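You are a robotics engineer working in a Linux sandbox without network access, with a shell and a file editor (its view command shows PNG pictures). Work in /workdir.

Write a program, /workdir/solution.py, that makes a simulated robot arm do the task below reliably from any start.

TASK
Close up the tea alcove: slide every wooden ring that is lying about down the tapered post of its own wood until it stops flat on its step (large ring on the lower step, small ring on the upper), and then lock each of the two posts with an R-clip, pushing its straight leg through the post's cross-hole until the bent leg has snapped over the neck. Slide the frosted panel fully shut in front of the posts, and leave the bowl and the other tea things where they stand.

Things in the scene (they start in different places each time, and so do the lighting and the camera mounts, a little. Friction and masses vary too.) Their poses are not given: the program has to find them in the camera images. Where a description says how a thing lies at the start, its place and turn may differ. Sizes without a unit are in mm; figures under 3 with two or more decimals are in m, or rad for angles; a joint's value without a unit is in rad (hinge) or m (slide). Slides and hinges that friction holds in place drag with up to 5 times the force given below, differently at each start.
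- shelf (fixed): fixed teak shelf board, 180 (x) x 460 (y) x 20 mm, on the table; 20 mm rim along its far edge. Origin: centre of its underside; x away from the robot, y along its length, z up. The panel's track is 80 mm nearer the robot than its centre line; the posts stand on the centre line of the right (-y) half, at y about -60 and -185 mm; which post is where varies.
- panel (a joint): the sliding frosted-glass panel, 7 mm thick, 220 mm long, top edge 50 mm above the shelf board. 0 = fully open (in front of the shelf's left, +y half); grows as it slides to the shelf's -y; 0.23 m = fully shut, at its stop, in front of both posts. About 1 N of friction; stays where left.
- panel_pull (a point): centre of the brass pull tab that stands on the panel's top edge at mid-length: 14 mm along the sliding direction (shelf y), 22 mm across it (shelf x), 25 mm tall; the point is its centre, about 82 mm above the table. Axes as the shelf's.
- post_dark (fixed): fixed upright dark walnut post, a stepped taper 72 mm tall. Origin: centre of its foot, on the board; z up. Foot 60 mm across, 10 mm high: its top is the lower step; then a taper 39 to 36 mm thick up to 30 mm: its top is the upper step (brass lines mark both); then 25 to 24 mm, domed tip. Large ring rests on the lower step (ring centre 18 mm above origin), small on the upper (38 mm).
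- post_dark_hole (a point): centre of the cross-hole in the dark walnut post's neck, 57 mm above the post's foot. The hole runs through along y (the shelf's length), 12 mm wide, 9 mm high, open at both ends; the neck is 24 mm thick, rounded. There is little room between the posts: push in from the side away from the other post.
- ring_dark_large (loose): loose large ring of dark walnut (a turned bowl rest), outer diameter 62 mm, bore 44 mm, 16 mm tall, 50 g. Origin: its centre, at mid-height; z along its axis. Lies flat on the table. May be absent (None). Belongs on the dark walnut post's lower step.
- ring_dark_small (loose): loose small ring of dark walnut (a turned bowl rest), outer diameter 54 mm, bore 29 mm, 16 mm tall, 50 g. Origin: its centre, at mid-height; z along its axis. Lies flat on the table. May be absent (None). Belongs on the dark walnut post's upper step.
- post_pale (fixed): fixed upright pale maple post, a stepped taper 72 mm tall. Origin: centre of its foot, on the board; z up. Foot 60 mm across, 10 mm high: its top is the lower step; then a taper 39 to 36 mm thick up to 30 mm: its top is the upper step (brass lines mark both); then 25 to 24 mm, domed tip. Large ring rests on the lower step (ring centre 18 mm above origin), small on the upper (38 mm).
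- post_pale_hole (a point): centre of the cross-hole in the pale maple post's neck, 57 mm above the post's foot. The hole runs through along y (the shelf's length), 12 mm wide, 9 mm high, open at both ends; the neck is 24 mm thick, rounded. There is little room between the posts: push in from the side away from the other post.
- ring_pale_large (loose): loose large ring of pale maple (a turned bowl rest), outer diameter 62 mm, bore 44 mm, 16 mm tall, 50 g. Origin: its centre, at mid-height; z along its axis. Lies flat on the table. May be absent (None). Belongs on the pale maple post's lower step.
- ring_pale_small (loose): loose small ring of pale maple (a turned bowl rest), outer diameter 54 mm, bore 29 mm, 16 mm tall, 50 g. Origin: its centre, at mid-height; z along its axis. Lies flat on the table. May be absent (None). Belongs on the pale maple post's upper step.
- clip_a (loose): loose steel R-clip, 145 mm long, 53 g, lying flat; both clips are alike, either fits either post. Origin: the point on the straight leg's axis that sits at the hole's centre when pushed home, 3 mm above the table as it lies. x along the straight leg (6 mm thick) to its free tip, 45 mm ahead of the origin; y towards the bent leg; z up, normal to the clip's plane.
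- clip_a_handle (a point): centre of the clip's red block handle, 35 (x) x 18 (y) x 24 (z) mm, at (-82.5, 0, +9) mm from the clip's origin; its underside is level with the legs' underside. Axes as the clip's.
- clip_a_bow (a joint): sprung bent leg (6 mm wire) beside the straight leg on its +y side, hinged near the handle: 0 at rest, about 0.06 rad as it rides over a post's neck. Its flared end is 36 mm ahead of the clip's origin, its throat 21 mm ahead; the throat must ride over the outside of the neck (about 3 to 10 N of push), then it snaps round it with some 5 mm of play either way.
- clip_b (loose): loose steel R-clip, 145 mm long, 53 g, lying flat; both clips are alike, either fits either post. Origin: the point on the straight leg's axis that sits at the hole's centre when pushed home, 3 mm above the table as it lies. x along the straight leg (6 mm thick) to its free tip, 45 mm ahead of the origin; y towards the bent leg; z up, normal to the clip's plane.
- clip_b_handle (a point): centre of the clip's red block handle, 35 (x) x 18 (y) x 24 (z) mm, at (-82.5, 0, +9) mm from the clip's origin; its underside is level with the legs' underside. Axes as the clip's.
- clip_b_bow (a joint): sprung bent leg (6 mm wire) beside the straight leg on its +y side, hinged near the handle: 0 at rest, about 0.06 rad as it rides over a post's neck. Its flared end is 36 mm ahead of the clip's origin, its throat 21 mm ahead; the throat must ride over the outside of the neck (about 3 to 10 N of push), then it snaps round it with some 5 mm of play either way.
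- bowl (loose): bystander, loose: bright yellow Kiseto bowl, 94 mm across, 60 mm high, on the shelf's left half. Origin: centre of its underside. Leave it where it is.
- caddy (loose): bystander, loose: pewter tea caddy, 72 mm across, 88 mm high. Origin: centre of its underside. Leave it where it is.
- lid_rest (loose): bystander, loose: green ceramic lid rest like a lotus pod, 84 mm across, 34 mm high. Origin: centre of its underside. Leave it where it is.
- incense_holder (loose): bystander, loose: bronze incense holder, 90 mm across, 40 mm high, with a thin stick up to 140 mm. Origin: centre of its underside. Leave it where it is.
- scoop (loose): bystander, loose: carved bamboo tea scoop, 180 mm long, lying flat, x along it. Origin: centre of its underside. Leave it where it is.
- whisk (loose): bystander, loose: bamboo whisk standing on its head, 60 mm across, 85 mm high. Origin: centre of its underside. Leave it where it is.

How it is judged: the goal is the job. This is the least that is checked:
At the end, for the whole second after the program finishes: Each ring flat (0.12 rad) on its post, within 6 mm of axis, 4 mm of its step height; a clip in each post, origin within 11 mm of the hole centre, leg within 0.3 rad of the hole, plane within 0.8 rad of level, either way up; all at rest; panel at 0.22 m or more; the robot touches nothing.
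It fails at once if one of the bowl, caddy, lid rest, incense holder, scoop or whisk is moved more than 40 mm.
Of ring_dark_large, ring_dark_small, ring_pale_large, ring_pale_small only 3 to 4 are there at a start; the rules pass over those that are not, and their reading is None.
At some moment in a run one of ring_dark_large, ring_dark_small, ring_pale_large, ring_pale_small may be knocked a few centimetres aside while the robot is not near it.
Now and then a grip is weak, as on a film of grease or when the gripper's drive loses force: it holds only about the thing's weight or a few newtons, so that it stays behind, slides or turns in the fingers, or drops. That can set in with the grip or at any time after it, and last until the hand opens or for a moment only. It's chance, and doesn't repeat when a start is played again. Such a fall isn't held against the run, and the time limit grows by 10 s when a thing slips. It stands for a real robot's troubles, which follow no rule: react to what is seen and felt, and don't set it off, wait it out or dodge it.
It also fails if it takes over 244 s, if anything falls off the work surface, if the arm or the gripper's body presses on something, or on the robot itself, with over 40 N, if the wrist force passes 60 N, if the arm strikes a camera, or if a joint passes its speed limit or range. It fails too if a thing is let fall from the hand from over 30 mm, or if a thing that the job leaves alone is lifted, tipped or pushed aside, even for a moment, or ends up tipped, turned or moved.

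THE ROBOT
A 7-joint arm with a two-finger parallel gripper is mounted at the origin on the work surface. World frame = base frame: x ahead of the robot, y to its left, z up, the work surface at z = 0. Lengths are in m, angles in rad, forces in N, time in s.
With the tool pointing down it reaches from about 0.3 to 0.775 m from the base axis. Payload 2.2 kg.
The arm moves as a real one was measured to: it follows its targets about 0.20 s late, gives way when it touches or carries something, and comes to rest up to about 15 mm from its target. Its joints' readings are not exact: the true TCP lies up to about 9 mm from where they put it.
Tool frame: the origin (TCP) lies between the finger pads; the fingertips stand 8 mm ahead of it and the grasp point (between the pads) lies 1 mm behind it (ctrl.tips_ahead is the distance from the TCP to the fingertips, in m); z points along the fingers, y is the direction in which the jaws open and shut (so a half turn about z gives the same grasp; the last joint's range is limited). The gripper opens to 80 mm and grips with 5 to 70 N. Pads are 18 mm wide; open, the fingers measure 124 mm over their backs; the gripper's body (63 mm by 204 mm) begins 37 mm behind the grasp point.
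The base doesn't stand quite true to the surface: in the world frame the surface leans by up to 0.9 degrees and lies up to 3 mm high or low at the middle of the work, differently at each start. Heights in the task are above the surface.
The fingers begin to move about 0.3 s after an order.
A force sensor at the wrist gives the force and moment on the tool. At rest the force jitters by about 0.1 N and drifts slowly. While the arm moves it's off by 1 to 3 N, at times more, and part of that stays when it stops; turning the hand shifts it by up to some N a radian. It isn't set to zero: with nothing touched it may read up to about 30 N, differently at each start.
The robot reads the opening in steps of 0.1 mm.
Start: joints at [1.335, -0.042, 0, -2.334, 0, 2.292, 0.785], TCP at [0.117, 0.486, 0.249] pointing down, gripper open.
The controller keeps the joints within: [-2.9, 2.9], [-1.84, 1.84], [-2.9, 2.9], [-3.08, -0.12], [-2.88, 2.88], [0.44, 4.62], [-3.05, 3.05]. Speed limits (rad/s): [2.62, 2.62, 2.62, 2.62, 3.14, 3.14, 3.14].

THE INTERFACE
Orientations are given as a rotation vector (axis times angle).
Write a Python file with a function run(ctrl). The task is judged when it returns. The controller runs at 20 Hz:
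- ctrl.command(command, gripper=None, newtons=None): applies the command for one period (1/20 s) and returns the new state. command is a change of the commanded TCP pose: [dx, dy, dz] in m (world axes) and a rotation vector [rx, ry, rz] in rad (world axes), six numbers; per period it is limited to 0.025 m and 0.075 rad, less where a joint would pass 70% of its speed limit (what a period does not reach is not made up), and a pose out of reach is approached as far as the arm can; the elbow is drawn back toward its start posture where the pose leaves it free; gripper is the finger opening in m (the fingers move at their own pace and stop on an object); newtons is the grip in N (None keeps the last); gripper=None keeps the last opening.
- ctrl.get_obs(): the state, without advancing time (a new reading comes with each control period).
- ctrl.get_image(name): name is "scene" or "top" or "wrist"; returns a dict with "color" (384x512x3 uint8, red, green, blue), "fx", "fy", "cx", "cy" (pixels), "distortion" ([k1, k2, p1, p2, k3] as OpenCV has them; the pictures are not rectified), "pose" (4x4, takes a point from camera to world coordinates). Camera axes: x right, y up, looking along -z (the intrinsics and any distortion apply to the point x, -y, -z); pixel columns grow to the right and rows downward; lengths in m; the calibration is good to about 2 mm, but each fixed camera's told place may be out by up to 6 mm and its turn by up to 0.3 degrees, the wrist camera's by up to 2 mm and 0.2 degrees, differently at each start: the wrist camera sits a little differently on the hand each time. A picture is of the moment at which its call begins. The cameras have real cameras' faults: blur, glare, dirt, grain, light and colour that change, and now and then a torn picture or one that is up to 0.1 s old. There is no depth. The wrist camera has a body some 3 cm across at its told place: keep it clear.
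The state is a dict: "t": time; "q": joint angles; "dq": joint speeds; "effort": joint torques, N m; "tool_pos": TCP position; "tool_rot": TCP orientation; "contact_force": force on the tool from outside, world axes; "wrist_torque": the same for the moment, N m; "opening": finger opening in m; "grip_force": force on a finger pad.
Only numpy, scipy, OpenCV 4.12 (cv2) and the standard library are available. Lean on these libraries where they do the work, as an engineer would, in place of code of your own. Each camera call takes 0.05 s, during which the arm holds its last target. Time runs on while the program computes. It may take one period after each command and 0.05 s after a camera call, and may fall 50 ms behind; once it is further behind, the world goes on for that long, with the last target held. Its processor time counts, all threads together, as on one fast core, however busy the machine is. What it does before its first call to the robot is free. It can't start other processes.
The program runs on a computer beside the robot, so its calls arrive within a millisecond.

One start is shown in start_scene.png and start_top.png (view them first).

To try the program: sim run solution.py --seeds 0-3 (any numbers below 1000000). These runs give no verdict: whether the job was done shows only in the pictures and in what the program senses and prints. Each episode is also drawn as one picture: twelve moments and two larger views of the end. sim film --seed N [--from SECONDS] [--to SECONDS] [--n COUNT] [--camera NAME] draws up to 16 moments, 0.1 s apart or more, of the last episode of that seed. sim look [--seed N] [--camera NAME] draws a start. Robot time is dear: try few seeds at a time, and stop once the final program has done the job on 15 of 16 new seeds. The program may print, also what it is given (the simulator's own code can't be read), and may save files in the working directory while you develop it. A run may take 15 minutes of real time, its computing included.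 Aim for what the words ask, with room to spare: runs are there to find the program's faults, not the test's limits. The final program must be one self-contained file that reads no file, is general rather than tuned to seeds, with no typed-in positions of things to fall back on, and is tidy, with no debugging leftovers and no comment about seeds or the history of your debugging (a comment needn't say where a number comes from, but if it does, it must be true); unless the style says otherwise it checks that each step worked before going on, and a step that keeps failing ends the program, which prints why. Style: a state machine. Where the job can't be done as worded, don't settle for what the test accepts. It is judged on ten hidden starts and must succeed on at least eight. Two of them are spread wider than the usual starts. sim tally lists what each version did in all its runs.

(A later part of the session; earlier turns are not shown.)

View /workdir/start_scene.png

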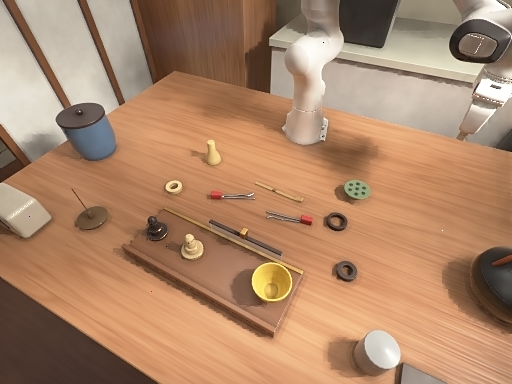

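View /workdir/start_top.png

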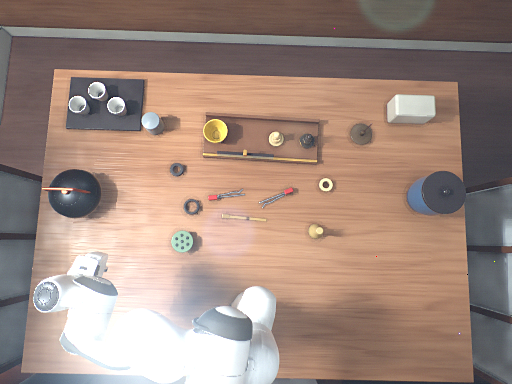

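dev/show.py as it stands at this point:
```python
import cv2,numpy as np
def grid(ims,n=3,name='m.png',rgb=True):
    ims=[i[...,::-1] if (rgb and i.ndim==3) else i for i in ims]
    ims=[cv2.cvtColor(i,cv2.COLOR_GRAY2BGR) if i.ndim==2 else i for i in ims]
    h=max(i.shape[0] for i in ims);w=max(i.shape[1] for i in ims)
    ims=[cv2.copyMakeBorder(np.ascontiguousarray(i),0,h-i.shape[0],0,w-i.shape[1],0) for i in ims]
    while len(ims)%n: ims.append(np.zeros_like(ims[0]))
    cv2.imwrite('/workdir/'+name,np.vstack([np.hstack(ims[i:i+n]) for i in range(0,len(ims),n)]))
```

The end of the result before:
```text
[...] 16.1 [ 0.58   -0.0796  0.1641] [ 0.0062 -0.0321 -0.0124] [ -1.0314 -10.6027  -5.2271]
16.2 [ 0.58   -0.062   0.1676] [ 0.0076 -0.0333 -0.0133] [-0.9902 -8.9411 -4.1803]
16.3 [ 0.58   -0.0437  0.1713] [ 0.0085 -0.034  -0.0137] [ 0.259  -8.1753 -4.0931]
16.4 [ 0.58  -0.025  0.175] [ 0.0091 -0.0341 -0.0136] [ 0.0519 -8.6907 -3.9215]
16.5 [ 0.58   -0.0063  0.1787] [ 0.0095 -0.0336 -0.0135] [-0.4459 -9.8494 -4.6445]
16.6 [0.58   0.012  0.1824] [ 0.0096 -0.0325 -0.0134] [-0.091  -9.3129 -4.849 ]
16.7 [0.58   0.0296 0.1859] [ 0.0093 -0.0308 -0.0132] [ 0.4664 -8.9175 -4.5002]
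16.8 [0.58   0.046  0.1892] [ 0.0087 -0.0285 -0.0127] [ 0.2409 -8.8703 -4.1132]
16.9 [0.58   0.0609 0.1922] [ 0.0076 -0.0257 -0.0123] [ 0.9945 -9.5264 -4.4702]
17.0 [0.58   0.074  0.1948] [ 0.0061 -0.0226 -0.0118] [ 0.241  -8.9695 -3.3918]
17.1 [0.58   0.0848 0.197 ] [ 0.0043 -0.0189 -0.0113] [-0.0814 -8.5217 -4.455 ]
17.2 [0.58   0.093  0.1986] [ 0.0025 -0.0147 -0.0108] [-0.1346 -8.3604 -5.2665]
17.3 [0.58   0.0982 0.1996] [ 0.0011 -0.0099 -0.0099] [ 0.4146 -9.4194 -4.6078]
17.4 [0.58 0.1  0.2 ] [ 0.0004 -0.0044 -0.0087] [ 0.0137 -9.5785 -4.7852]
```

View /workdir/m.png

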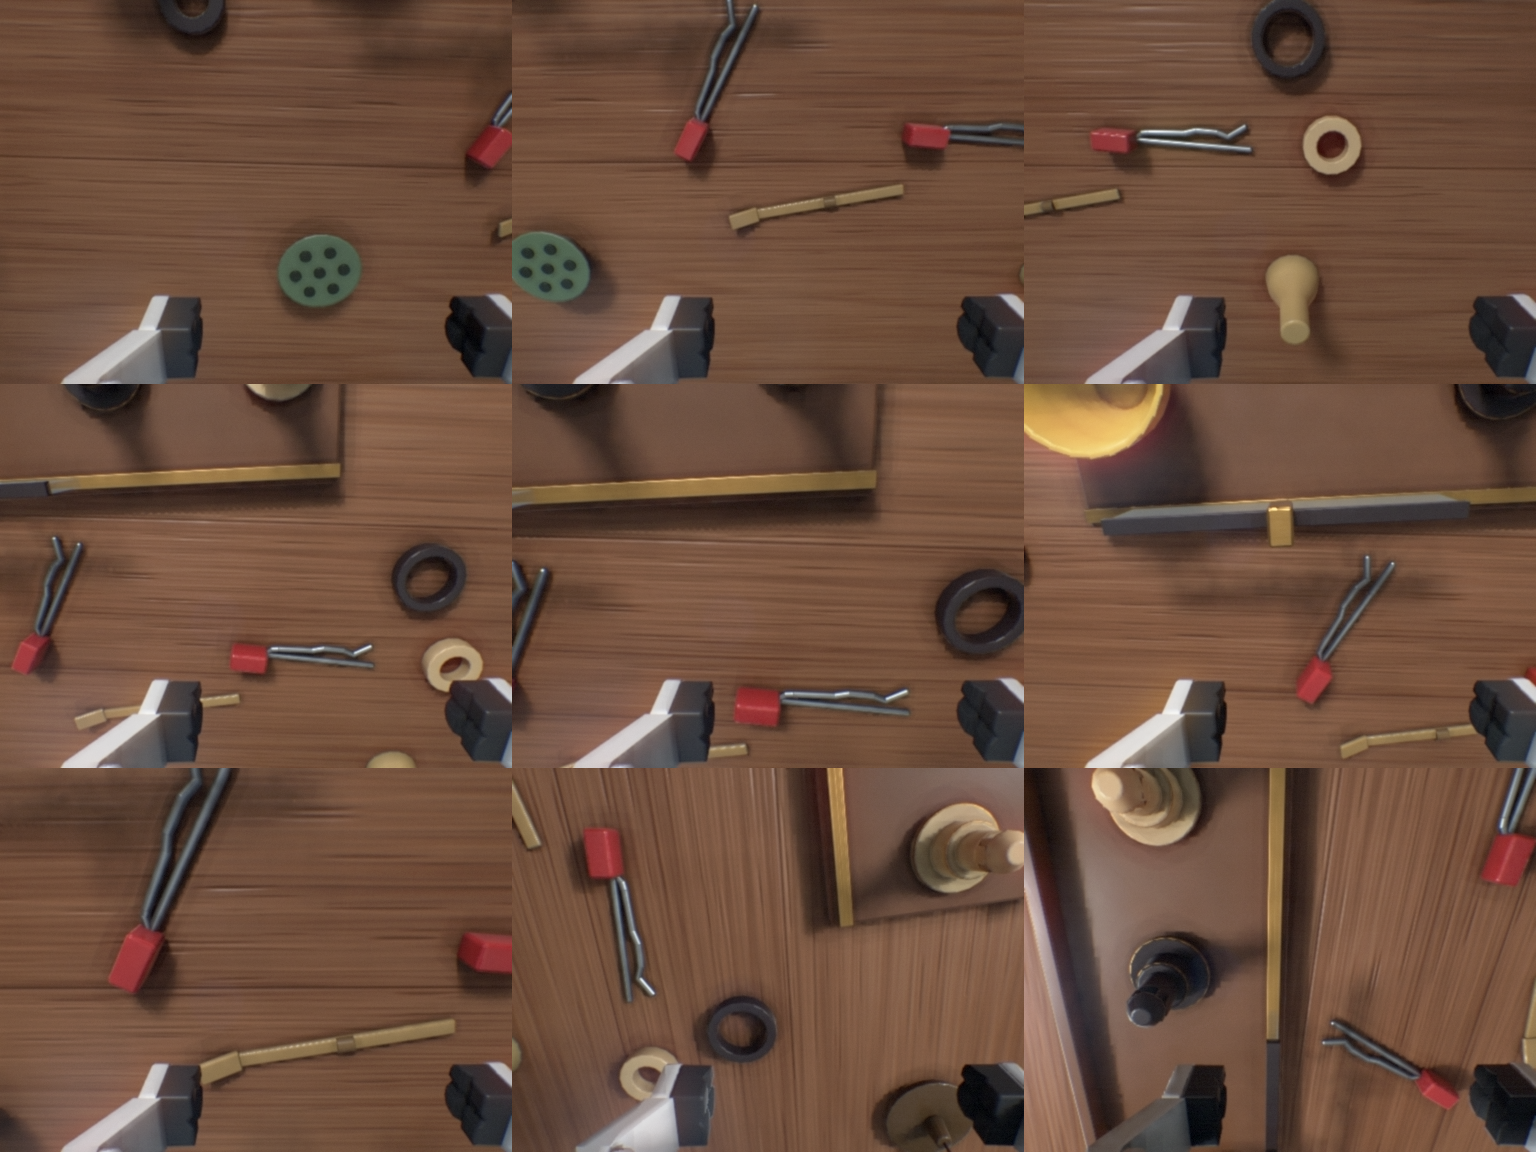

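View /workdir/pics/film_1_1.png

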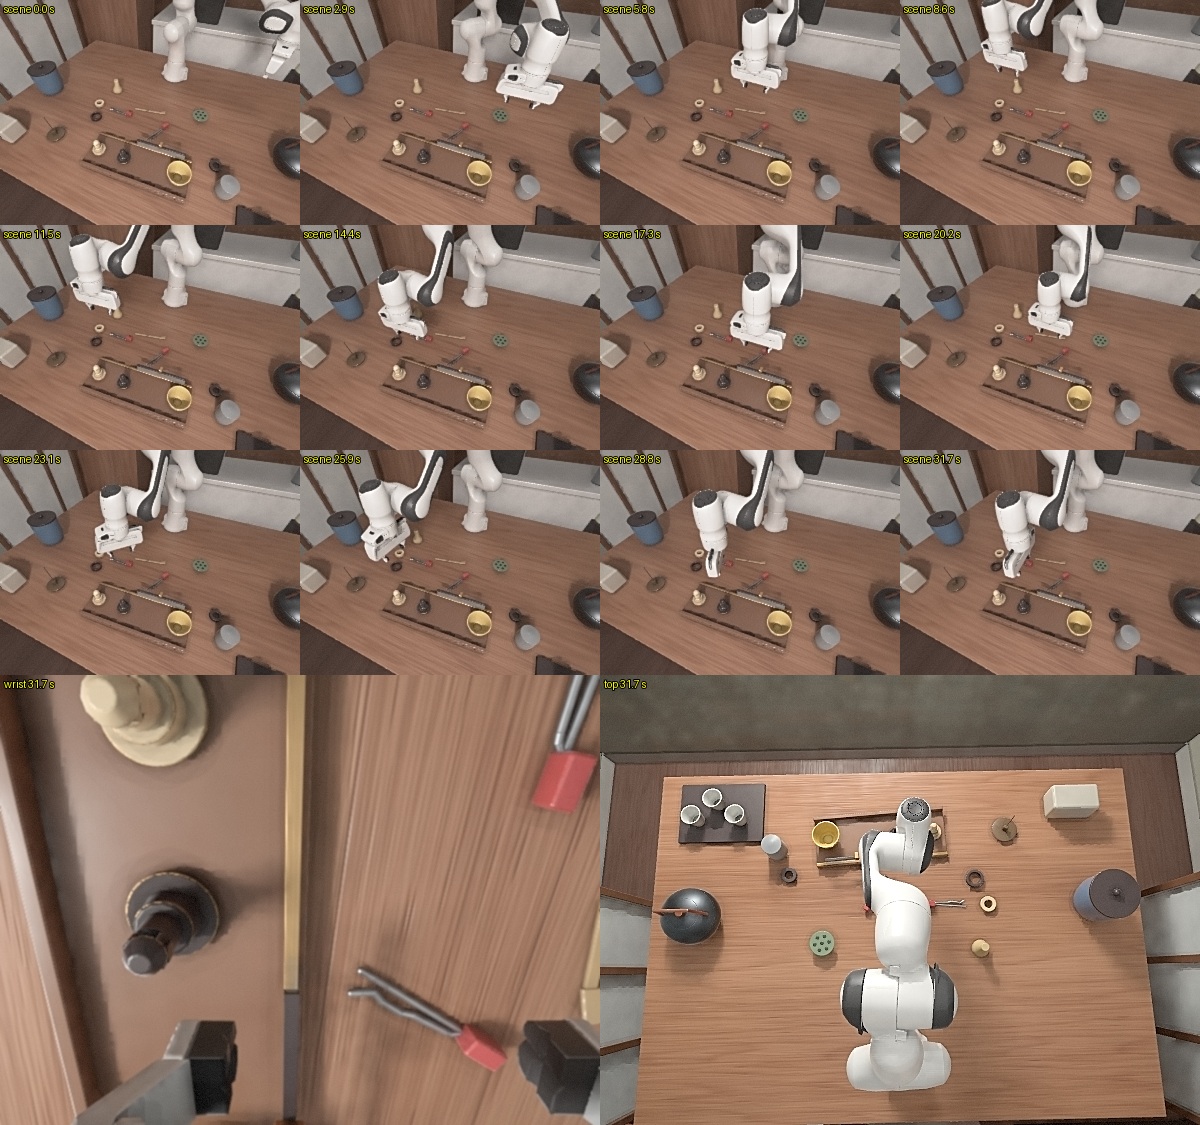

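```bash
cd /workdir/dev; cat > a1.py <<'E'
import pickle;from show import *
from scipy.spatial.transform import Rotation as Ro
np.set_printoptions(precision=4,suppress=True,linewidth=150)
L,IM=pickle.load(open('data/probe_0.pkl','rb'))
def proj(im,P):
    T=im['pose'];c=(P-T[:3,3])@T[:3,:3];x=c[...,0]/-c[...,2];y=c[...,1]/c[...,2];r=x*x+y*y;k=im['distortion'];d=1+k[0]*r+k[1]*r*r
    return np.stack([im['fx']*x*d+im['cx'],im['fy']*y*d+im['cy']],-1)
def rect(im,z,res=.001):
    X,Y=np.meshgrid(np.arange(.85,.25,-res),np.arange(.6,-.6,-res),indexing='ij')
    uv=proj(im,np.stack([X,Y,X*0+z],-1)).astype('f4');return cv2.remap(im['color'],uv,None,cv2.INTER_CUBIC)
for n,im,o in IM:
    if n=='wrist':
        T=np.eye(4);T[:3,:3]=Ro.from_rotvec(o['tool_rot']).as_matrix();T[:3,3]=o['tool_pos']
        A=np.linalg.inv(T)@im['pose'];print(A[:3,3],Ro.from_matrix(A[:3,:3]).as_rotvec())
grid([rect(IM[0][1],.016),rect(IM[4][1],.016)],1)
E
python3 a1.py
```

View /workdir/m.png

```text
[ 0.0751 -0.0242 -0.0832] [2.0304 2.0285 0.363 ]
[ 0.0751 -0.0242 -0.0832] [2.0304 2.0285 0.363 ]
[ 0.0751 -0.0242 -0.0832] [2.0304 2.0285 0.3629]
[ 0.0751 -0.0242 -0.0832] [2.0304 2.0285 0.363 ]
[ 0.0751 -0.0242 -0.0832] [2.0304 2.0285 0.363 ]
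[ 0.0751 -0.0242 -0.0832] [2.0304 2.0285 0.3629]
[ 0.0751 -0.0242 -0.0832] [2.0304 2.0285 0.3629]
[ 0.0751 -0.0242 -0.0832] [2.0304 2.0285 0.363 ]
[ 0.0751 -0.0242 -0.0832] [2.0304 2.0285 0.363 ]
[ 0.0751 -0.0242 -0.0832] [2.0304 2.0285 0.363 ]
[ 0.0751 -0.0242 -0.0832] [2.0304 2.0285 0.363 ]
[ 0.0751 -0.0242 -0.0832] [2.0304 2.0285 0.3629]
[ 0.0751 -0.0242 -0.0832] [2.0304 2.0285 0.3629]
[ 0.0751 -0.0242 -0.0832] [2.0304 2.0285 0.3629]
[ 0.0751 -0.0242 -0.0832] [2.0304 2.0285 0.3629]
[ 0.0751 -0.0242 -0.0832] [2.0304 2.0285 0.363 ]
[ 0.0751 -0.0242 -0.0832] [2.0304 2.0285 0.3629]
[ 0.0751 -0.0242 -0.0832] [2.0304 2.0285 0.363 ]
[ 0.0751 -0.0242 -0.0832] [2.0304 2.0285 0.363 ]
```

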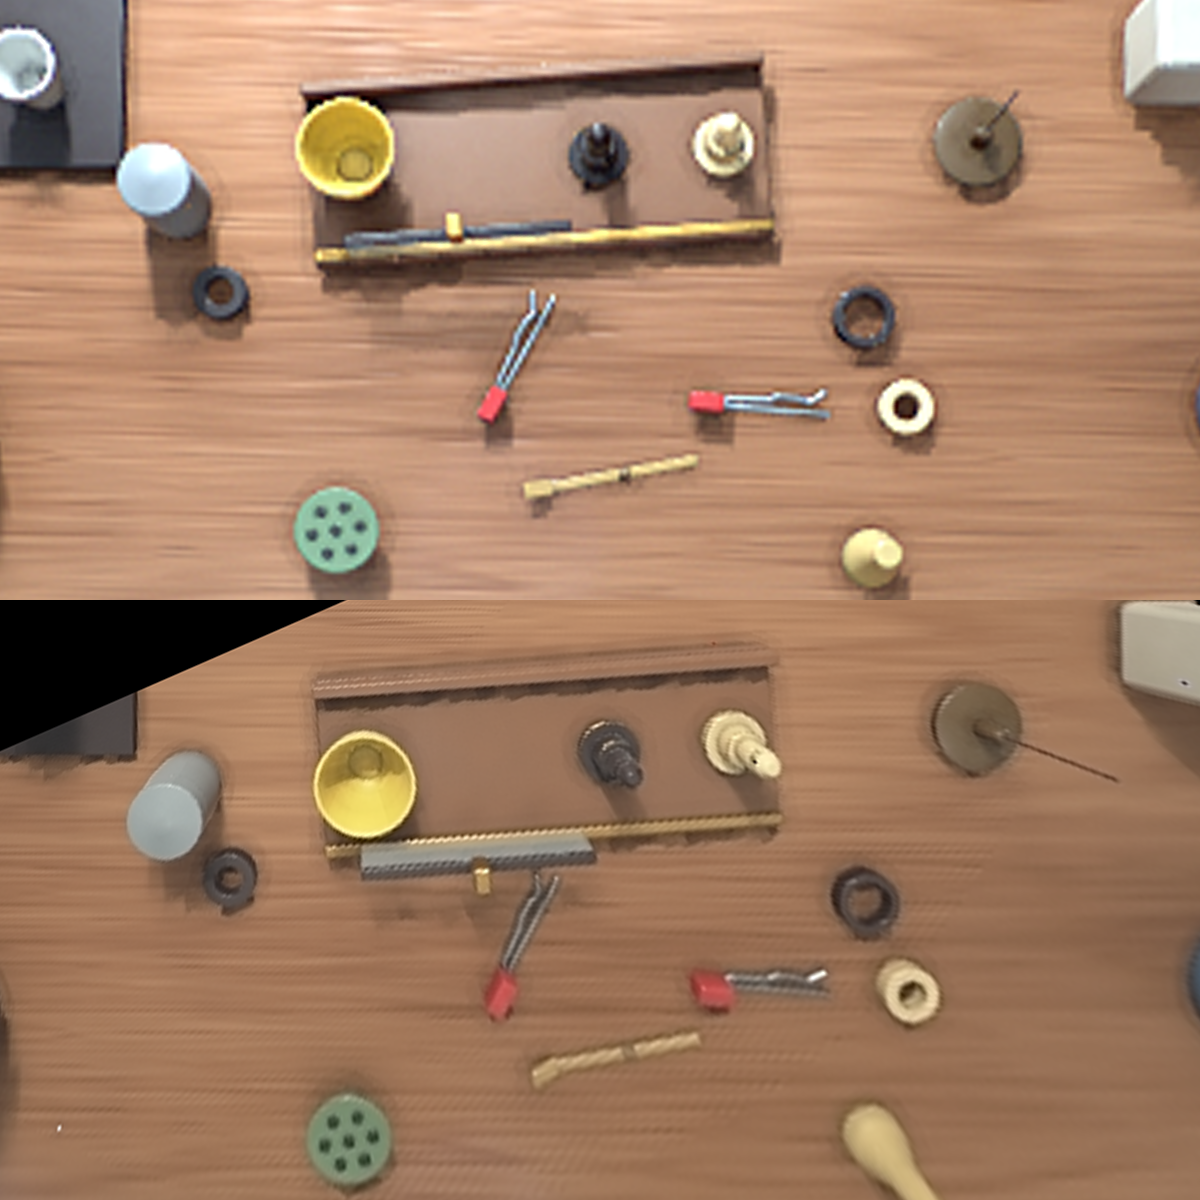

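```bash
cd /workdir; cat > dev/probe2.py <<'E'
import numpy as np, pickle, time, os
from scipy.spatial.transform import Rotation as Ro
def run(ctrl):
    np.set_printoptions(precision=2,suppress=True,linewidth=150)
    o=ctrl.get_obs()
    L=[];IM=[]
    def snap(n):
        o=ctrl.get_obs(); im=ctrl.get_image(n); IM.append((n,im,o)); return im
    S=dict(p=np.array(o['tool_pos']),R=Ro.from_rotvec(o['tool_rot']),e=np.zeros(6),tag=0)
    S['H']=[(S['p'],S['R'])]*2;S['mp']=S['p'];S['mR']=S['R']
    def go(p,yaw,T,hold=1.5,ki=.15,kp=0.,pitch=0,g=None,fmax=99,n_=None):
        R=Ro.from_euler('z',yaw)*Ro.from_euler('y',pitch)*Ro.from_euler('x',np.pi)
        p0=S['p'].copy();R0=S['R'];rv=(R*R0.inv()).as_rotvec();n=int(T*20);S['tag']+=1;o=ctrl.get_obs();f0=o['contact_force']
        out=[]
        for i in range(1,n+1+int(hold*20)):
            s=min(1,i/n);s=s*s*(3-2*s) if fmax==99 else s
            pn=p0+(np.array(p)-p0)*s;Rn=Ro.from_rotvec(rv*s)*R0
            e=np.r_[S['mp']-o['tool_pos'],(S['mR']*Ro.from_rotvec(o['tool_rot']).inv()).as_rotvec()]
            u=np.r_[pn-S['p'],(Rn*S['R'].inv()).as_rotvec()]+ki*e+kp*(e-S['e']);S['e']=e
            o=ctrl.command(u,g,n_);S['p']=pn;S['R']=Rn
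            S['H'].append((pn,Rn));hp,hR=S['H'][-2]
            S['mp']=S['mp']+.28*(hp-S['mp']);S['mR']=Ro.from_rotvec(.28*(hR*S['mR'].inv()).as_rotvec())*S['mR']
            L.append((S['tag'],pn,Rn.as_rotvec(),u,e,o))
            if i>n and (i-n)%5==0: out.append((round(1e3*np.linalg.norm(o['tool_pos']-p),1),round(1e3*(R*Ro.from_rotvec(o['tool_rot']).inv()).magnitude())))
            if np.linalg.norm(o['contact_force']-f0)>fmax: print('contact',o['tool_pos']*1e3);break
        print(S['tag'],p,yaw,ki,kp,[(float(a),b) for a,b in out])
        snap('wrist')
    go([.5,.2,.25],0,2,g=.08)
    go([.62,0,.17],0,2)
    go([.62,-.125,.17],0,1.2,ki=.3,kp=.5)
    go([.69,-.125,.13],0,1.2,ki=.3,kp=1)
    go([.70,-.2,.14],1.57,2,ki=.4,kp=1.)
    go([.70,-.25,.11],1.57,1,ki=.5,kp=1.5)
    go([.70,-.125,.16],1.57,1,ki=.25,kp=.7,pitch=.5)
    go([.70,-.20,.15],1.57,1.5,ki=.25,kp=.7,pitch=-.6)
    go([.70,-.203,.153],1.57,.3,ki=.25,kp=.7,pitch=-.6)
    go([.46,-.10,.12],0,2.5,ki=.25,kp=.7)
    go([.45,-.11,.07],-1.57,2,ki=.25,kp=.7)
    go([.45,-.11,.014],-1.57,1,ki=.25,kp=.7,g=.05)
    go([.45,-.11,.014],-1.57,.1,ki=0,kp=0,g=0,n_=40)
    go([.45,-.11,.06],-1.57,1,ki=.25,kp=.7)
    go([.45,-.11,.06],-1.57,1,ki=.25,kp=.7,pitch=.06)
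    go([.45,-.11,.01],-1.57,5,hold=0,ki=.25,kp=.7,pitch=.06,fmax=3)
    go(S['p'],-1.57,.1,hold=1,ki=0,kp=0,pitch=.06)
    go([.45,-.11,.06],-1.57,1,ki=.25,kp=.7)
    go([.45,-.11,-.01],-1.57,5,hold=0,ki=.0,kp=0,fmax=12)
    go(S['p'],-1.57,.1,hold=1.5,ki=0,kp=0,g=.05)
    go([.45,-.11,.06],-1.57,1,ki=.25,kp=.7)
    pickle.dump((L,IM),open(f'dev/data/probe2.pkl','wb'))
E
time sim run dev/probe2.py --seeds 1; cd dev; python3 -c "
import pickle;from show import *
L,IM=pickle.load(open('data/probe2.pkl','rb'))
grid([IM[i][1]['color'] for i in [1,2,3,4,5,6,7,9,10,11,13,17]])
"
```

View /workdir/m.png

```text
seed 1: ran (61.6 s)
  peaks (forces smoothed over 0.04 s; joint_speed as a share of its limit): {'wrist_N': 21.34, 'joint_speed': 0.73}
  printed:
    1 [0.5, 0.2, 0.25] 0 0.15 0.0 [(10.6, 21), (11.8, 16), (8.3, 11), (5.0, 13), (3.2, 15), (4.5, 15)]
    2 [0.62, 0, 0.17] 0 0.15 0.0 [(4.3, 5), (5.9, 9), (4.2, 13), (3.4, 16), (3.0, 9), (3.2, 13)]
    3 [0.62, -0.125, 0.17] 0 0.3 0.5 [(4.0, 2), (6.3, 5), (5.1, 6), (4.8, 7), (3.7, 15), (2.2, 11)]
    4 [0.69, -0.125, 0.13] 0 0.3 1 [(3.1, 3), (6.9, 12), (7.4, 10), (2.9, 6), (2.3, 7), (4.8, 3)]
    5 [0.7, -0.2, 0.14] 1.57 0.4 1.0 [(7.9, 8), (50.9, 26), (57.9, 51), (11.7, 60), (56.9, 50), (70.5, 44)]
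    6 [0.7, -0.25, 0.11] 1.57 0.5 1.5 [(30.0, 59), (82.1, 32), (80.5, 49), (7.3, 44), (63.2, 46), (84.6, 62)]
    7 [0.7, -0.125, 0.16] 1.57 0.25 0.7 [(9.9, 49), (44.2, 22), (62.9, 44), (23.8, 44), (28.0, 22), (60.4, 37)]
    8 [0.7, -0.2, 0.15] 1.57 0.25 0.7 [(53.4, 36), (35.0, 38), (11.9, 33), (51.7, 36), (46.4, 46), (6.7, 39)]
    9 [0.7, -0.203, 0.153] 1.57 0.25 0.7 [(56.5, 45), (50.5, 48), (7.9, 48), (55.1, 49), (57.0, 48), (10.2, 49)]
    10 [0.46, -0.1, 0.12] 0 0.25 0.7 [(19.5, 10), (48.9, 32), (44.1, 45), (13.3, 33), (22.5, 3), (39.2, 34)]
    11 [0.45, -0.11, 0.07] -1.57 0.25 0.7 [(6.4, 10), (2.9, 6), (7.4, 15), (3.6, 4), (1.5, 2), (2.9, 2)]
    12 [0.45, -0.11, 0.014] -1.57 0.25 0.7 [(5.6, 3), (2.4, 4), (1.6, 1), (1.6, 4), (1.4, 1), (1.0, 3)]
    13 [0.45, -0.11, 0.014] -1.57 0 0 [(1.2, 3), (1.2, 3), (1.2, 3), (1.2, 3), (1.2, 3), (1.2, 3)]
    14 [0.45, -0.11, 0.06] -1.57 0.25 0.7 [(3.4, 1), (3.3, 0), (1.3, 1), (1.5, 1), (1.5, 1), (0.9, 1)]
    15 [0.45, -0.11, 0.06] -1.57 0.25 0.7 [(1.2, 2), (0.5, 1), (0.8, 0), (0.4, 1), (0.4, 1), (0.4, 1)]
    contact [ 450.63 -110.14   20.8 ]
    16 [0.45, -0.11, 0.01] -1.57 0.25 0.7 []
    17 [ 0.45 -0.11  0.02] -1.57 0 0 [(3.1, 5), (3.1, 5), (3.1, 5), (3.1, 5)]
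    18 [0.45, -0.11, 0.06] -1.57 0.25 0.7 [(8.9, 9), (6.4, 8), (1.9, 2), (1.6, 3), (1.6, 1), (1.6, 1)]
    contact [ 450.88 -109.73   13.96]
    19 [0.45, -0.11, -0.01] -1.57 0.0 0 []
    20 [ 0.45 -0.11 -0.01] -1.57 0 0 [(22.4, 20), (23.7, 36), (25.6, 41), (25.6, 41), (25.6, 41), (25.6, 41)]
    21 [0.45, -0.11, 0.06] -1.57 0.25 0.7 [(15.3, 16), (12.3, 26), (4.7, 2), (7.0, 12), (3.3, 2), (0.7, 4)]
seed 1 drawn, picture: /workdir/pics/film_2_1.png
1 run

real	1m12.053s
user	0m0.035s
sys	0m0.008s
```

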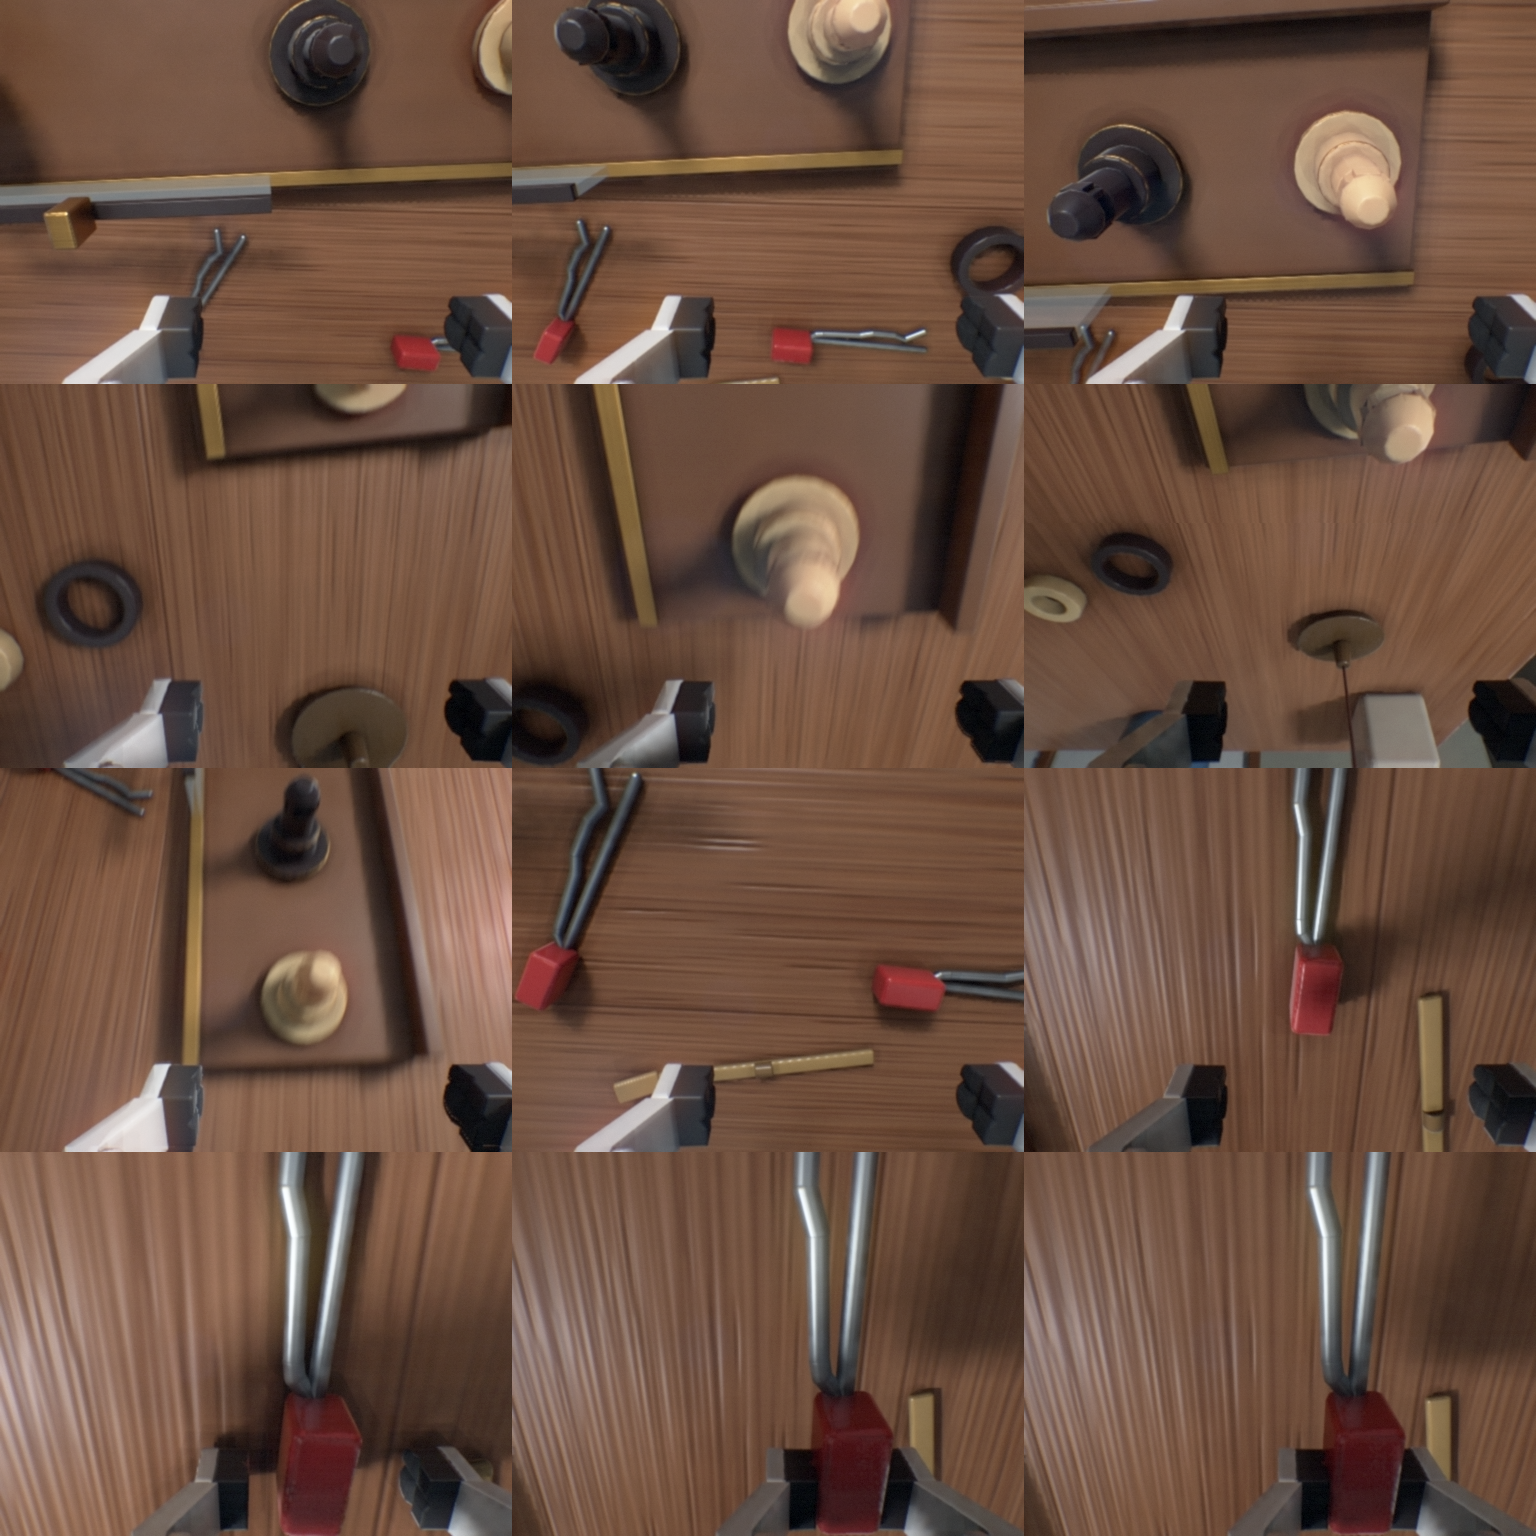

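```bash
cd /workdir/dev; cat > kin.py <<'E'
import numpy as np
from scipy.spatial.transform import Rotation as Ro
DH=[(0,.333,0),(0,0,-np.pi/2),(0,.316,np.pi/2),(.0825,0,np.pi/2),(-.0825,.384,-np.pi/2),(0,0,np.pi/2),(.088,0,np.pi/2)]
def frames(q):
    T=np.eye(4);F=[]
    for (a,d,al),t in zip(DH,q):
        ca,sa,c,s=np.cos(al),np.sin(al),np.cos(t),np.sin(t)
        T=T@np.array([[c,-s,0,a],[s*ca,c*ca,-sa,-d*sa],[s*sa,c*sa,ca,d*ca],[0,0,0,1]]);F.append(T)
    c=np.sqrt(.5)
    E=T@np.array([[c,c,0,0],[-c,c,0,0],[0,0,1,.107+.1034],[0,0,0,1]])
    return F,E
def jac(q):
    F,E=frames(q)
    return np.array([np.r_[np.cross(f[:3,2],E[:3,3]-f[:3,3]),f[:3,2]] for f in F]).T,E
def ik(p,R,q):
    q=q.copy()
    for _ in range(4):
        J,E=jac(q);e=np.r_[p-E[:3,3],Ro.from_matrix(R@E[:3,:3].T).as_rotvec()];q+=np.linalg.pinv(J)@e
    return q
def plot(series,name,h=130,w=1500):
    import cv2
    rows=[]
    for lab,ys in series:
        im=np.full((h,w,3),255,'u1');ys=[np.asarray(y,float) for y in ys];lo=min(y.min() for y in ys);hi=max(y.max() for y in ys)+1e-9
        if lo<0<hi: v=int((h-5)-(0-lo)/(hi-lo)*(h-10));cv2.line(im,(0,v),(w,v),(200,200,200))
        for y,c in zip(ys,[(0,0,220),(0,150,0),(220,0,0),(0,0,0)]):
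            cv2.polylines(im,[np.c_[np.arange(len(y))*w/len(y),(h-5)-(y-lo)/(hi-lo)*(h-10)].astype('i4')],False,c,1,cv2.LINE_AA)
        cv2.putText(im,f'{lab} [{lo:.3g},{hi:.3g}]',(3,12),0,.45,(0,0,0));im[-1]=0;rows.append(im)
    cv2.imwrite('/workdir/'+name,np.vstack(rows))
E
cat > a2.py <<'E'
import pickle;from kin import *
np.set_printoptions(precision=4,suppress=True,linewidth=150)
L,IM=pickle.load(open('data/probe_0.pkl','rb'))
o=L[100][2];print(frames(o['q'])[1][:3,3]-o['tool_pos'],Ro.from_matrix(frames(o['q'])[1][:3,:3]).as_rotvec(),o['tool_rot'])
Q=np.array([o['q'] for _,_,o in L]);dQ=np.array([o['dq'] for _,_,o in L])
Qt=np.array([ik(p,Ro.from_rotvec(r).as_matrix(),o['q']) for p,r,o in L])
plot([(f'q{j+1}',[(Qt-Q)[:,j],.17*dQ[:,j],(Qt-Q)[:,j]-.17*dQ[:,j]]) for j in range(7)],'m.png',170)
L,IM=pickle.load(open('data/probe2.pkl','rb'))
L=[l for l in L if l[0]>=12]
F=np.array([l[-1]['contact_force'] for l in L]);M=np.array([l[-1]['wrist_torque'] for l in L]);P=np.array([l[-1]['tool_pos'] for l in L])
plot([('tag',[[l[0] for l in L]]),('z',[P[:,2],[l[1][2] for l in L]]),('F',(F-F[20]).T.clip(-4,6)),('M',(M-M[20]).T.clip(-.5,.5)),('open',[[l[-1]['opening'] for l in L]]),('gf',[[l[-1]['grip_force'] for l in L]])],'m2.png',170)
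E
python3 a2.py
```

View /workdir/m.png

View /workdir/m2.png

```text
[0.     0.     0.0008] [ 3.1392 -0.0372 -0.0437] [ 3.1392 -0.0372 -0.0437]
```

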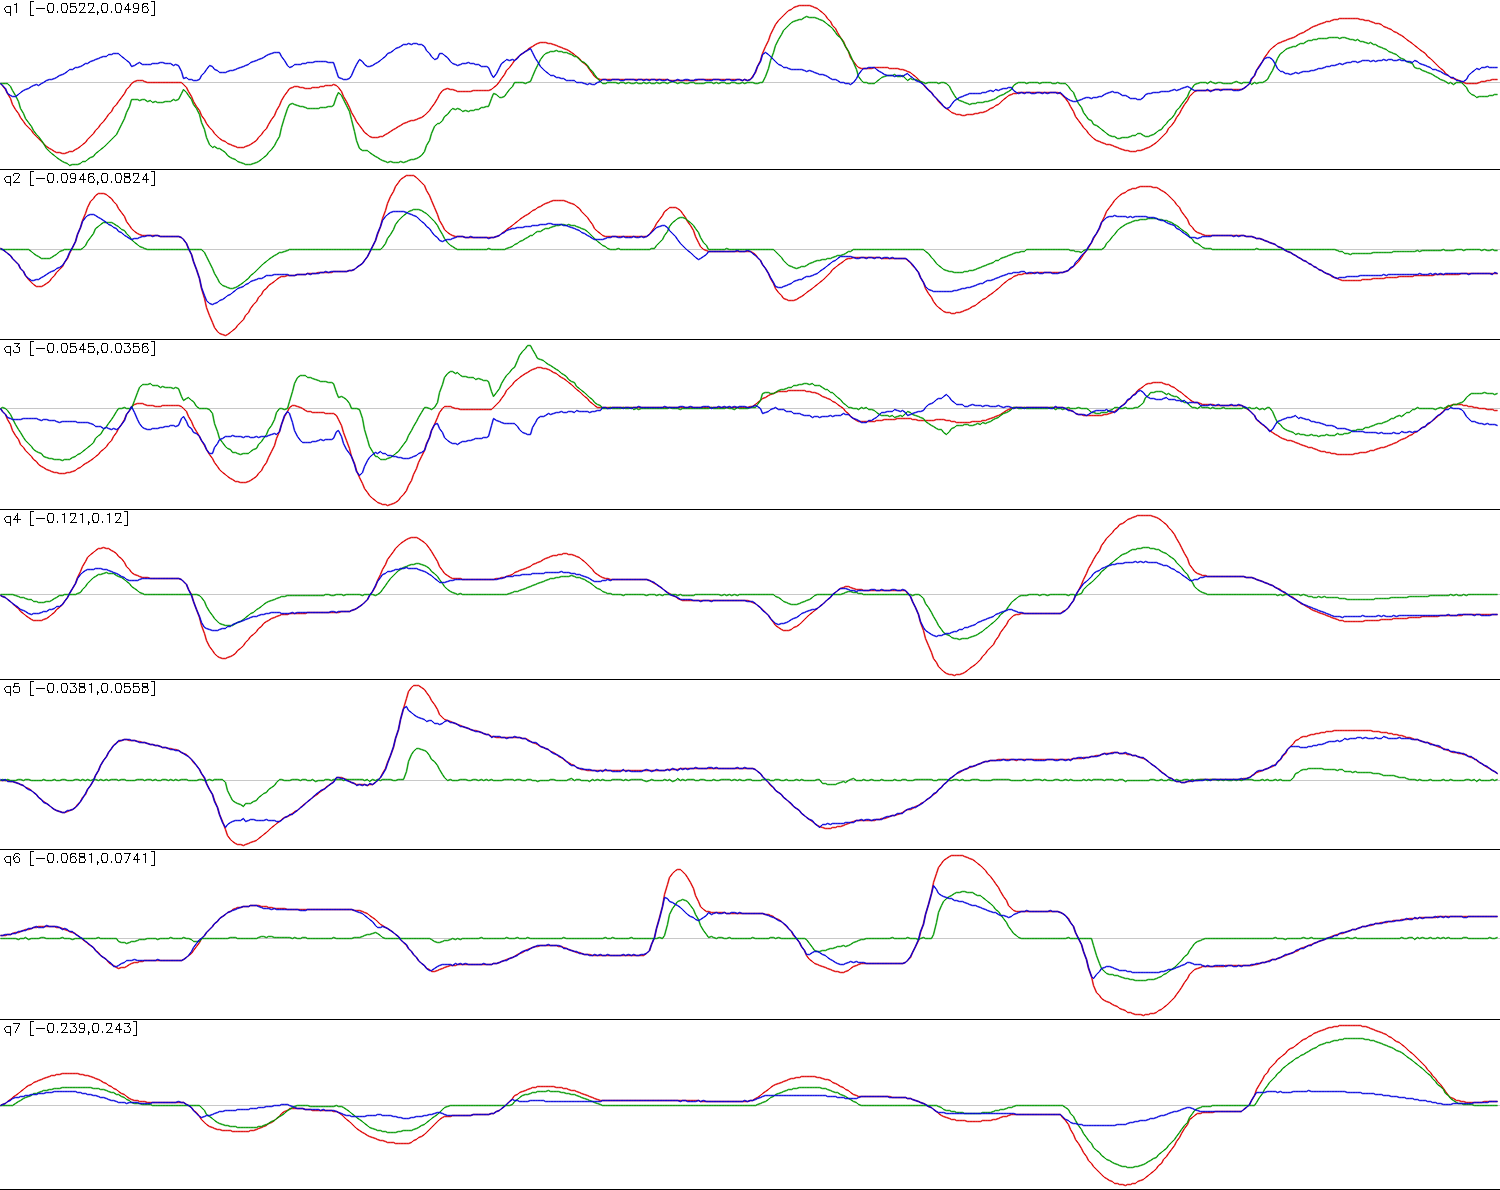

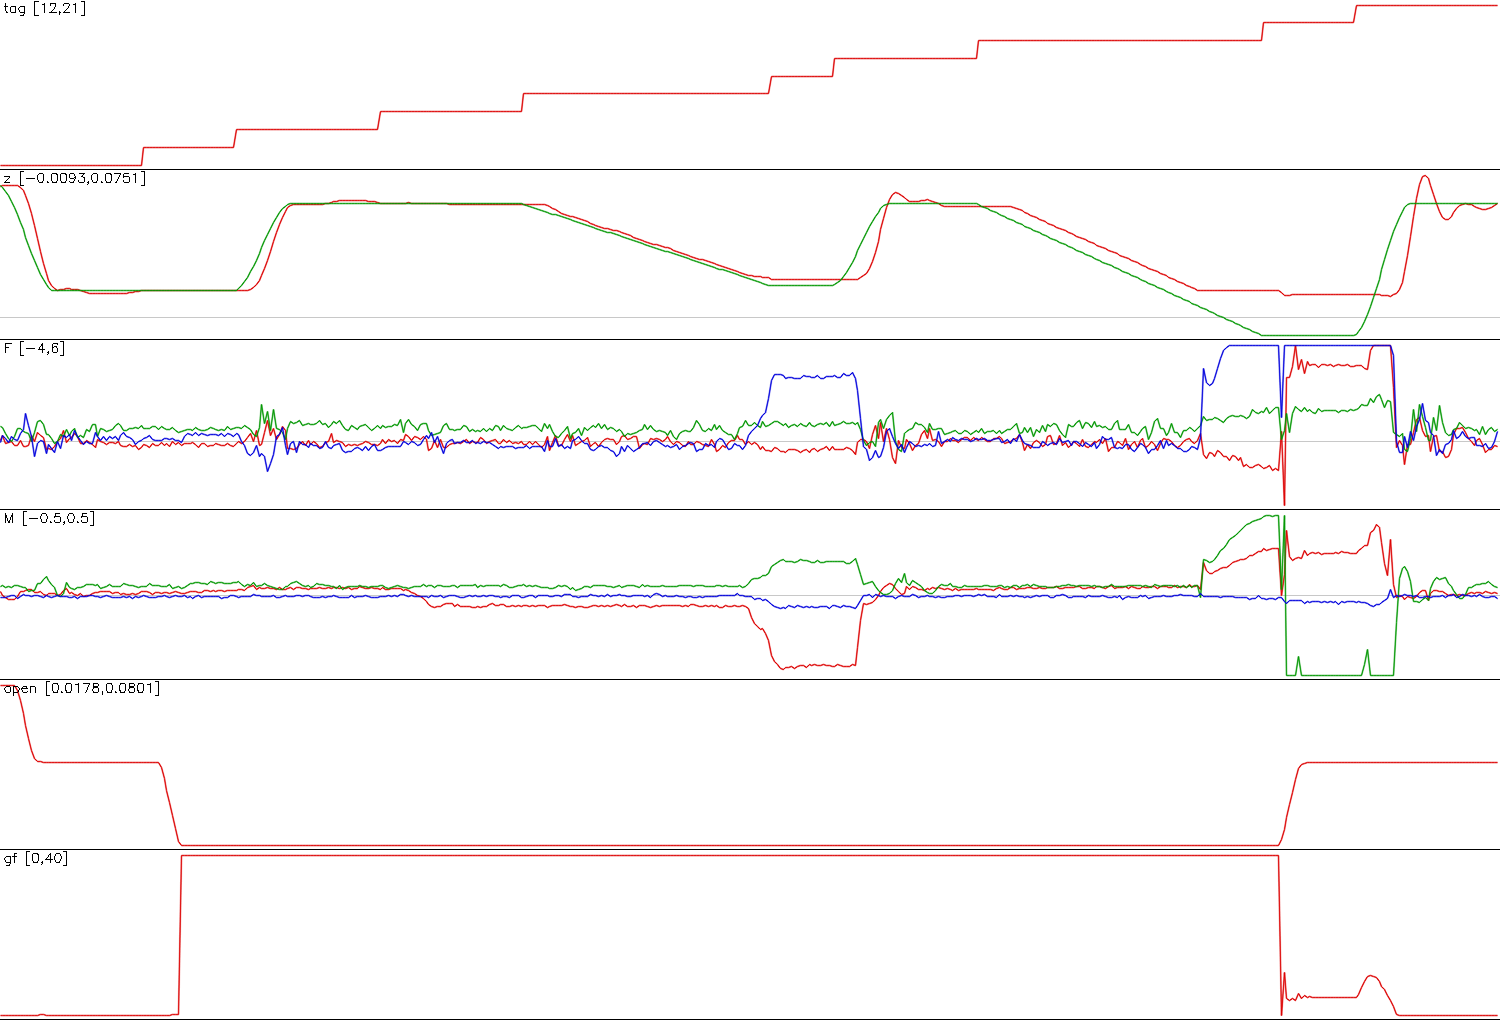

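```bash
cd /workdir/dev; cat > a3.py <<'E'
import pickle;from kin import *
import kin
from scipy.optimize import least_squares
np.set_printoptions(precision=3,suppress=True,linewidth=150)
L,IM=pickle.load(open('data/probe_0.pkl','rb'))
D=[(p,Ro.from_rotvec(r),o) for p,r,o in L]
L2,_=pickle.load(open('data/probe2.pkl','rb'))
p=IM[0][2]['tool_pos'].copy();R=Ro.from_rotvec(IM[0][2]['tool_rot'])
for l in L2:
    if l[0]>4:break
    p=p+l[3][:3];R=Ro.from_rotvec(l[3][3:])*R;D.append((p,R,l[-1]))
off=np.array([0,0,.0008])
Q=np.array([o['q'] for _,_,o in D]);dQ=np.array([o['dq'] for _,_,o in D]);E=np.array([o['effort'] for _,_,o in D])
Qt=np.array([[ik(D[max(i-k,0)][0]+off,D[max(i-k,0)][1].as_matrix(),Q[i]) for i in range(len(D))] for k in range(3)])
J=np.array([jac(q)[0] for q in Q]);N=np.array([np.linalg.svd(j)[2][-1] for j in J])
def greg(q):
    F,_=frames(q);Y=np.zeros((7,28));g=np.array([0,0,9.81])
    for k in range(7):
        for j in range(k+1):
            z=F[j][:3,2];Y[j,4*k]=z@np.cross(F[k][:3,3]-F[j][:3,3],g)
            for a in range(3):Y[j,4*k+1+a]=z@np.cross(F[k][:3,a],g)
    return Y
G=np.array([greg(q) for q in Q])
def res(x,full=False):
    w=x[18:20];e=Qt[0]*(1-w.sum())+Qt[1]*w[0]+Qt[2]*w[1]-Q
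    Jf=J.copy()
    d=J[:,:3,6]*0+np.array([0,0,x[20]]); Jf[:,:3]+=np.cross(J[:,3:].transpose(0,2,1),d[:,None]).transpose(0,2,1)
    K=np.diag(x[:7])+np.einsum('nai,a,naj->nij',Jf,np.repeat(x[14:16],3),Jf)
    B=np.diag(x[7:14])+np.einsum('nai,a,naj->nij',Jf,np.repeat(x[16:18],3),Jf)
    r=E-np.einsum('nij,nj->ni',K,e)+np.einsum('nij,nj->ni',B,dQ)
    v=np.einsum('nij,nj->ni',K,N);v/=np.linalg.norm(v,axis=1)[:,None];P=np.eye(7)-v[:,:,None]*v[:,None]
    A=(P@G).reshape(-1,28);b=np.einsum('nij,nj->ni',P,r).ravel();th=np.linalg.lstsq(A,b,rcond=1e-6)[0]
    if full:return th,(b-A@th).reshape(-1,7)
    return b-A@th
x0=np.r_[40,30,50,25,35,25,10,4,6,5,5,3,2,1,750,15,37,2,.3,0,0]
s=least_squares(res,x0,loss='soft_l1',f_scale=.1,x_scale=np.abs(x0)+.1);print(s.x);th,r=res(s.x,1);print(r.std(0),np.median(abs(r),0))
T=E-G@th
plot([(f'tau{j+1}',[T[:,j],r[:,j],dQ[:,j]*3]) for j in range(7)],'m.png',170)
pickle.dump((s.x,th),open('data/fit.pkl','wb'))
E
python3 a3.py
```

View /workdir/m.png

```text
[ 29.42   35.626  62.14   27.705  36.551  24.956  11.113   4.845   8.409  15.675   7.501   6.353   3.217   1.88  236.03    8.54   29.446   1.571
   0.346   0.002   0.072]
[1.94  0.325 0.918 0.289 0.12  0.131 0.511] [0.142 0.148 0.063 0.124 0.072 0.059 0.077]
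```

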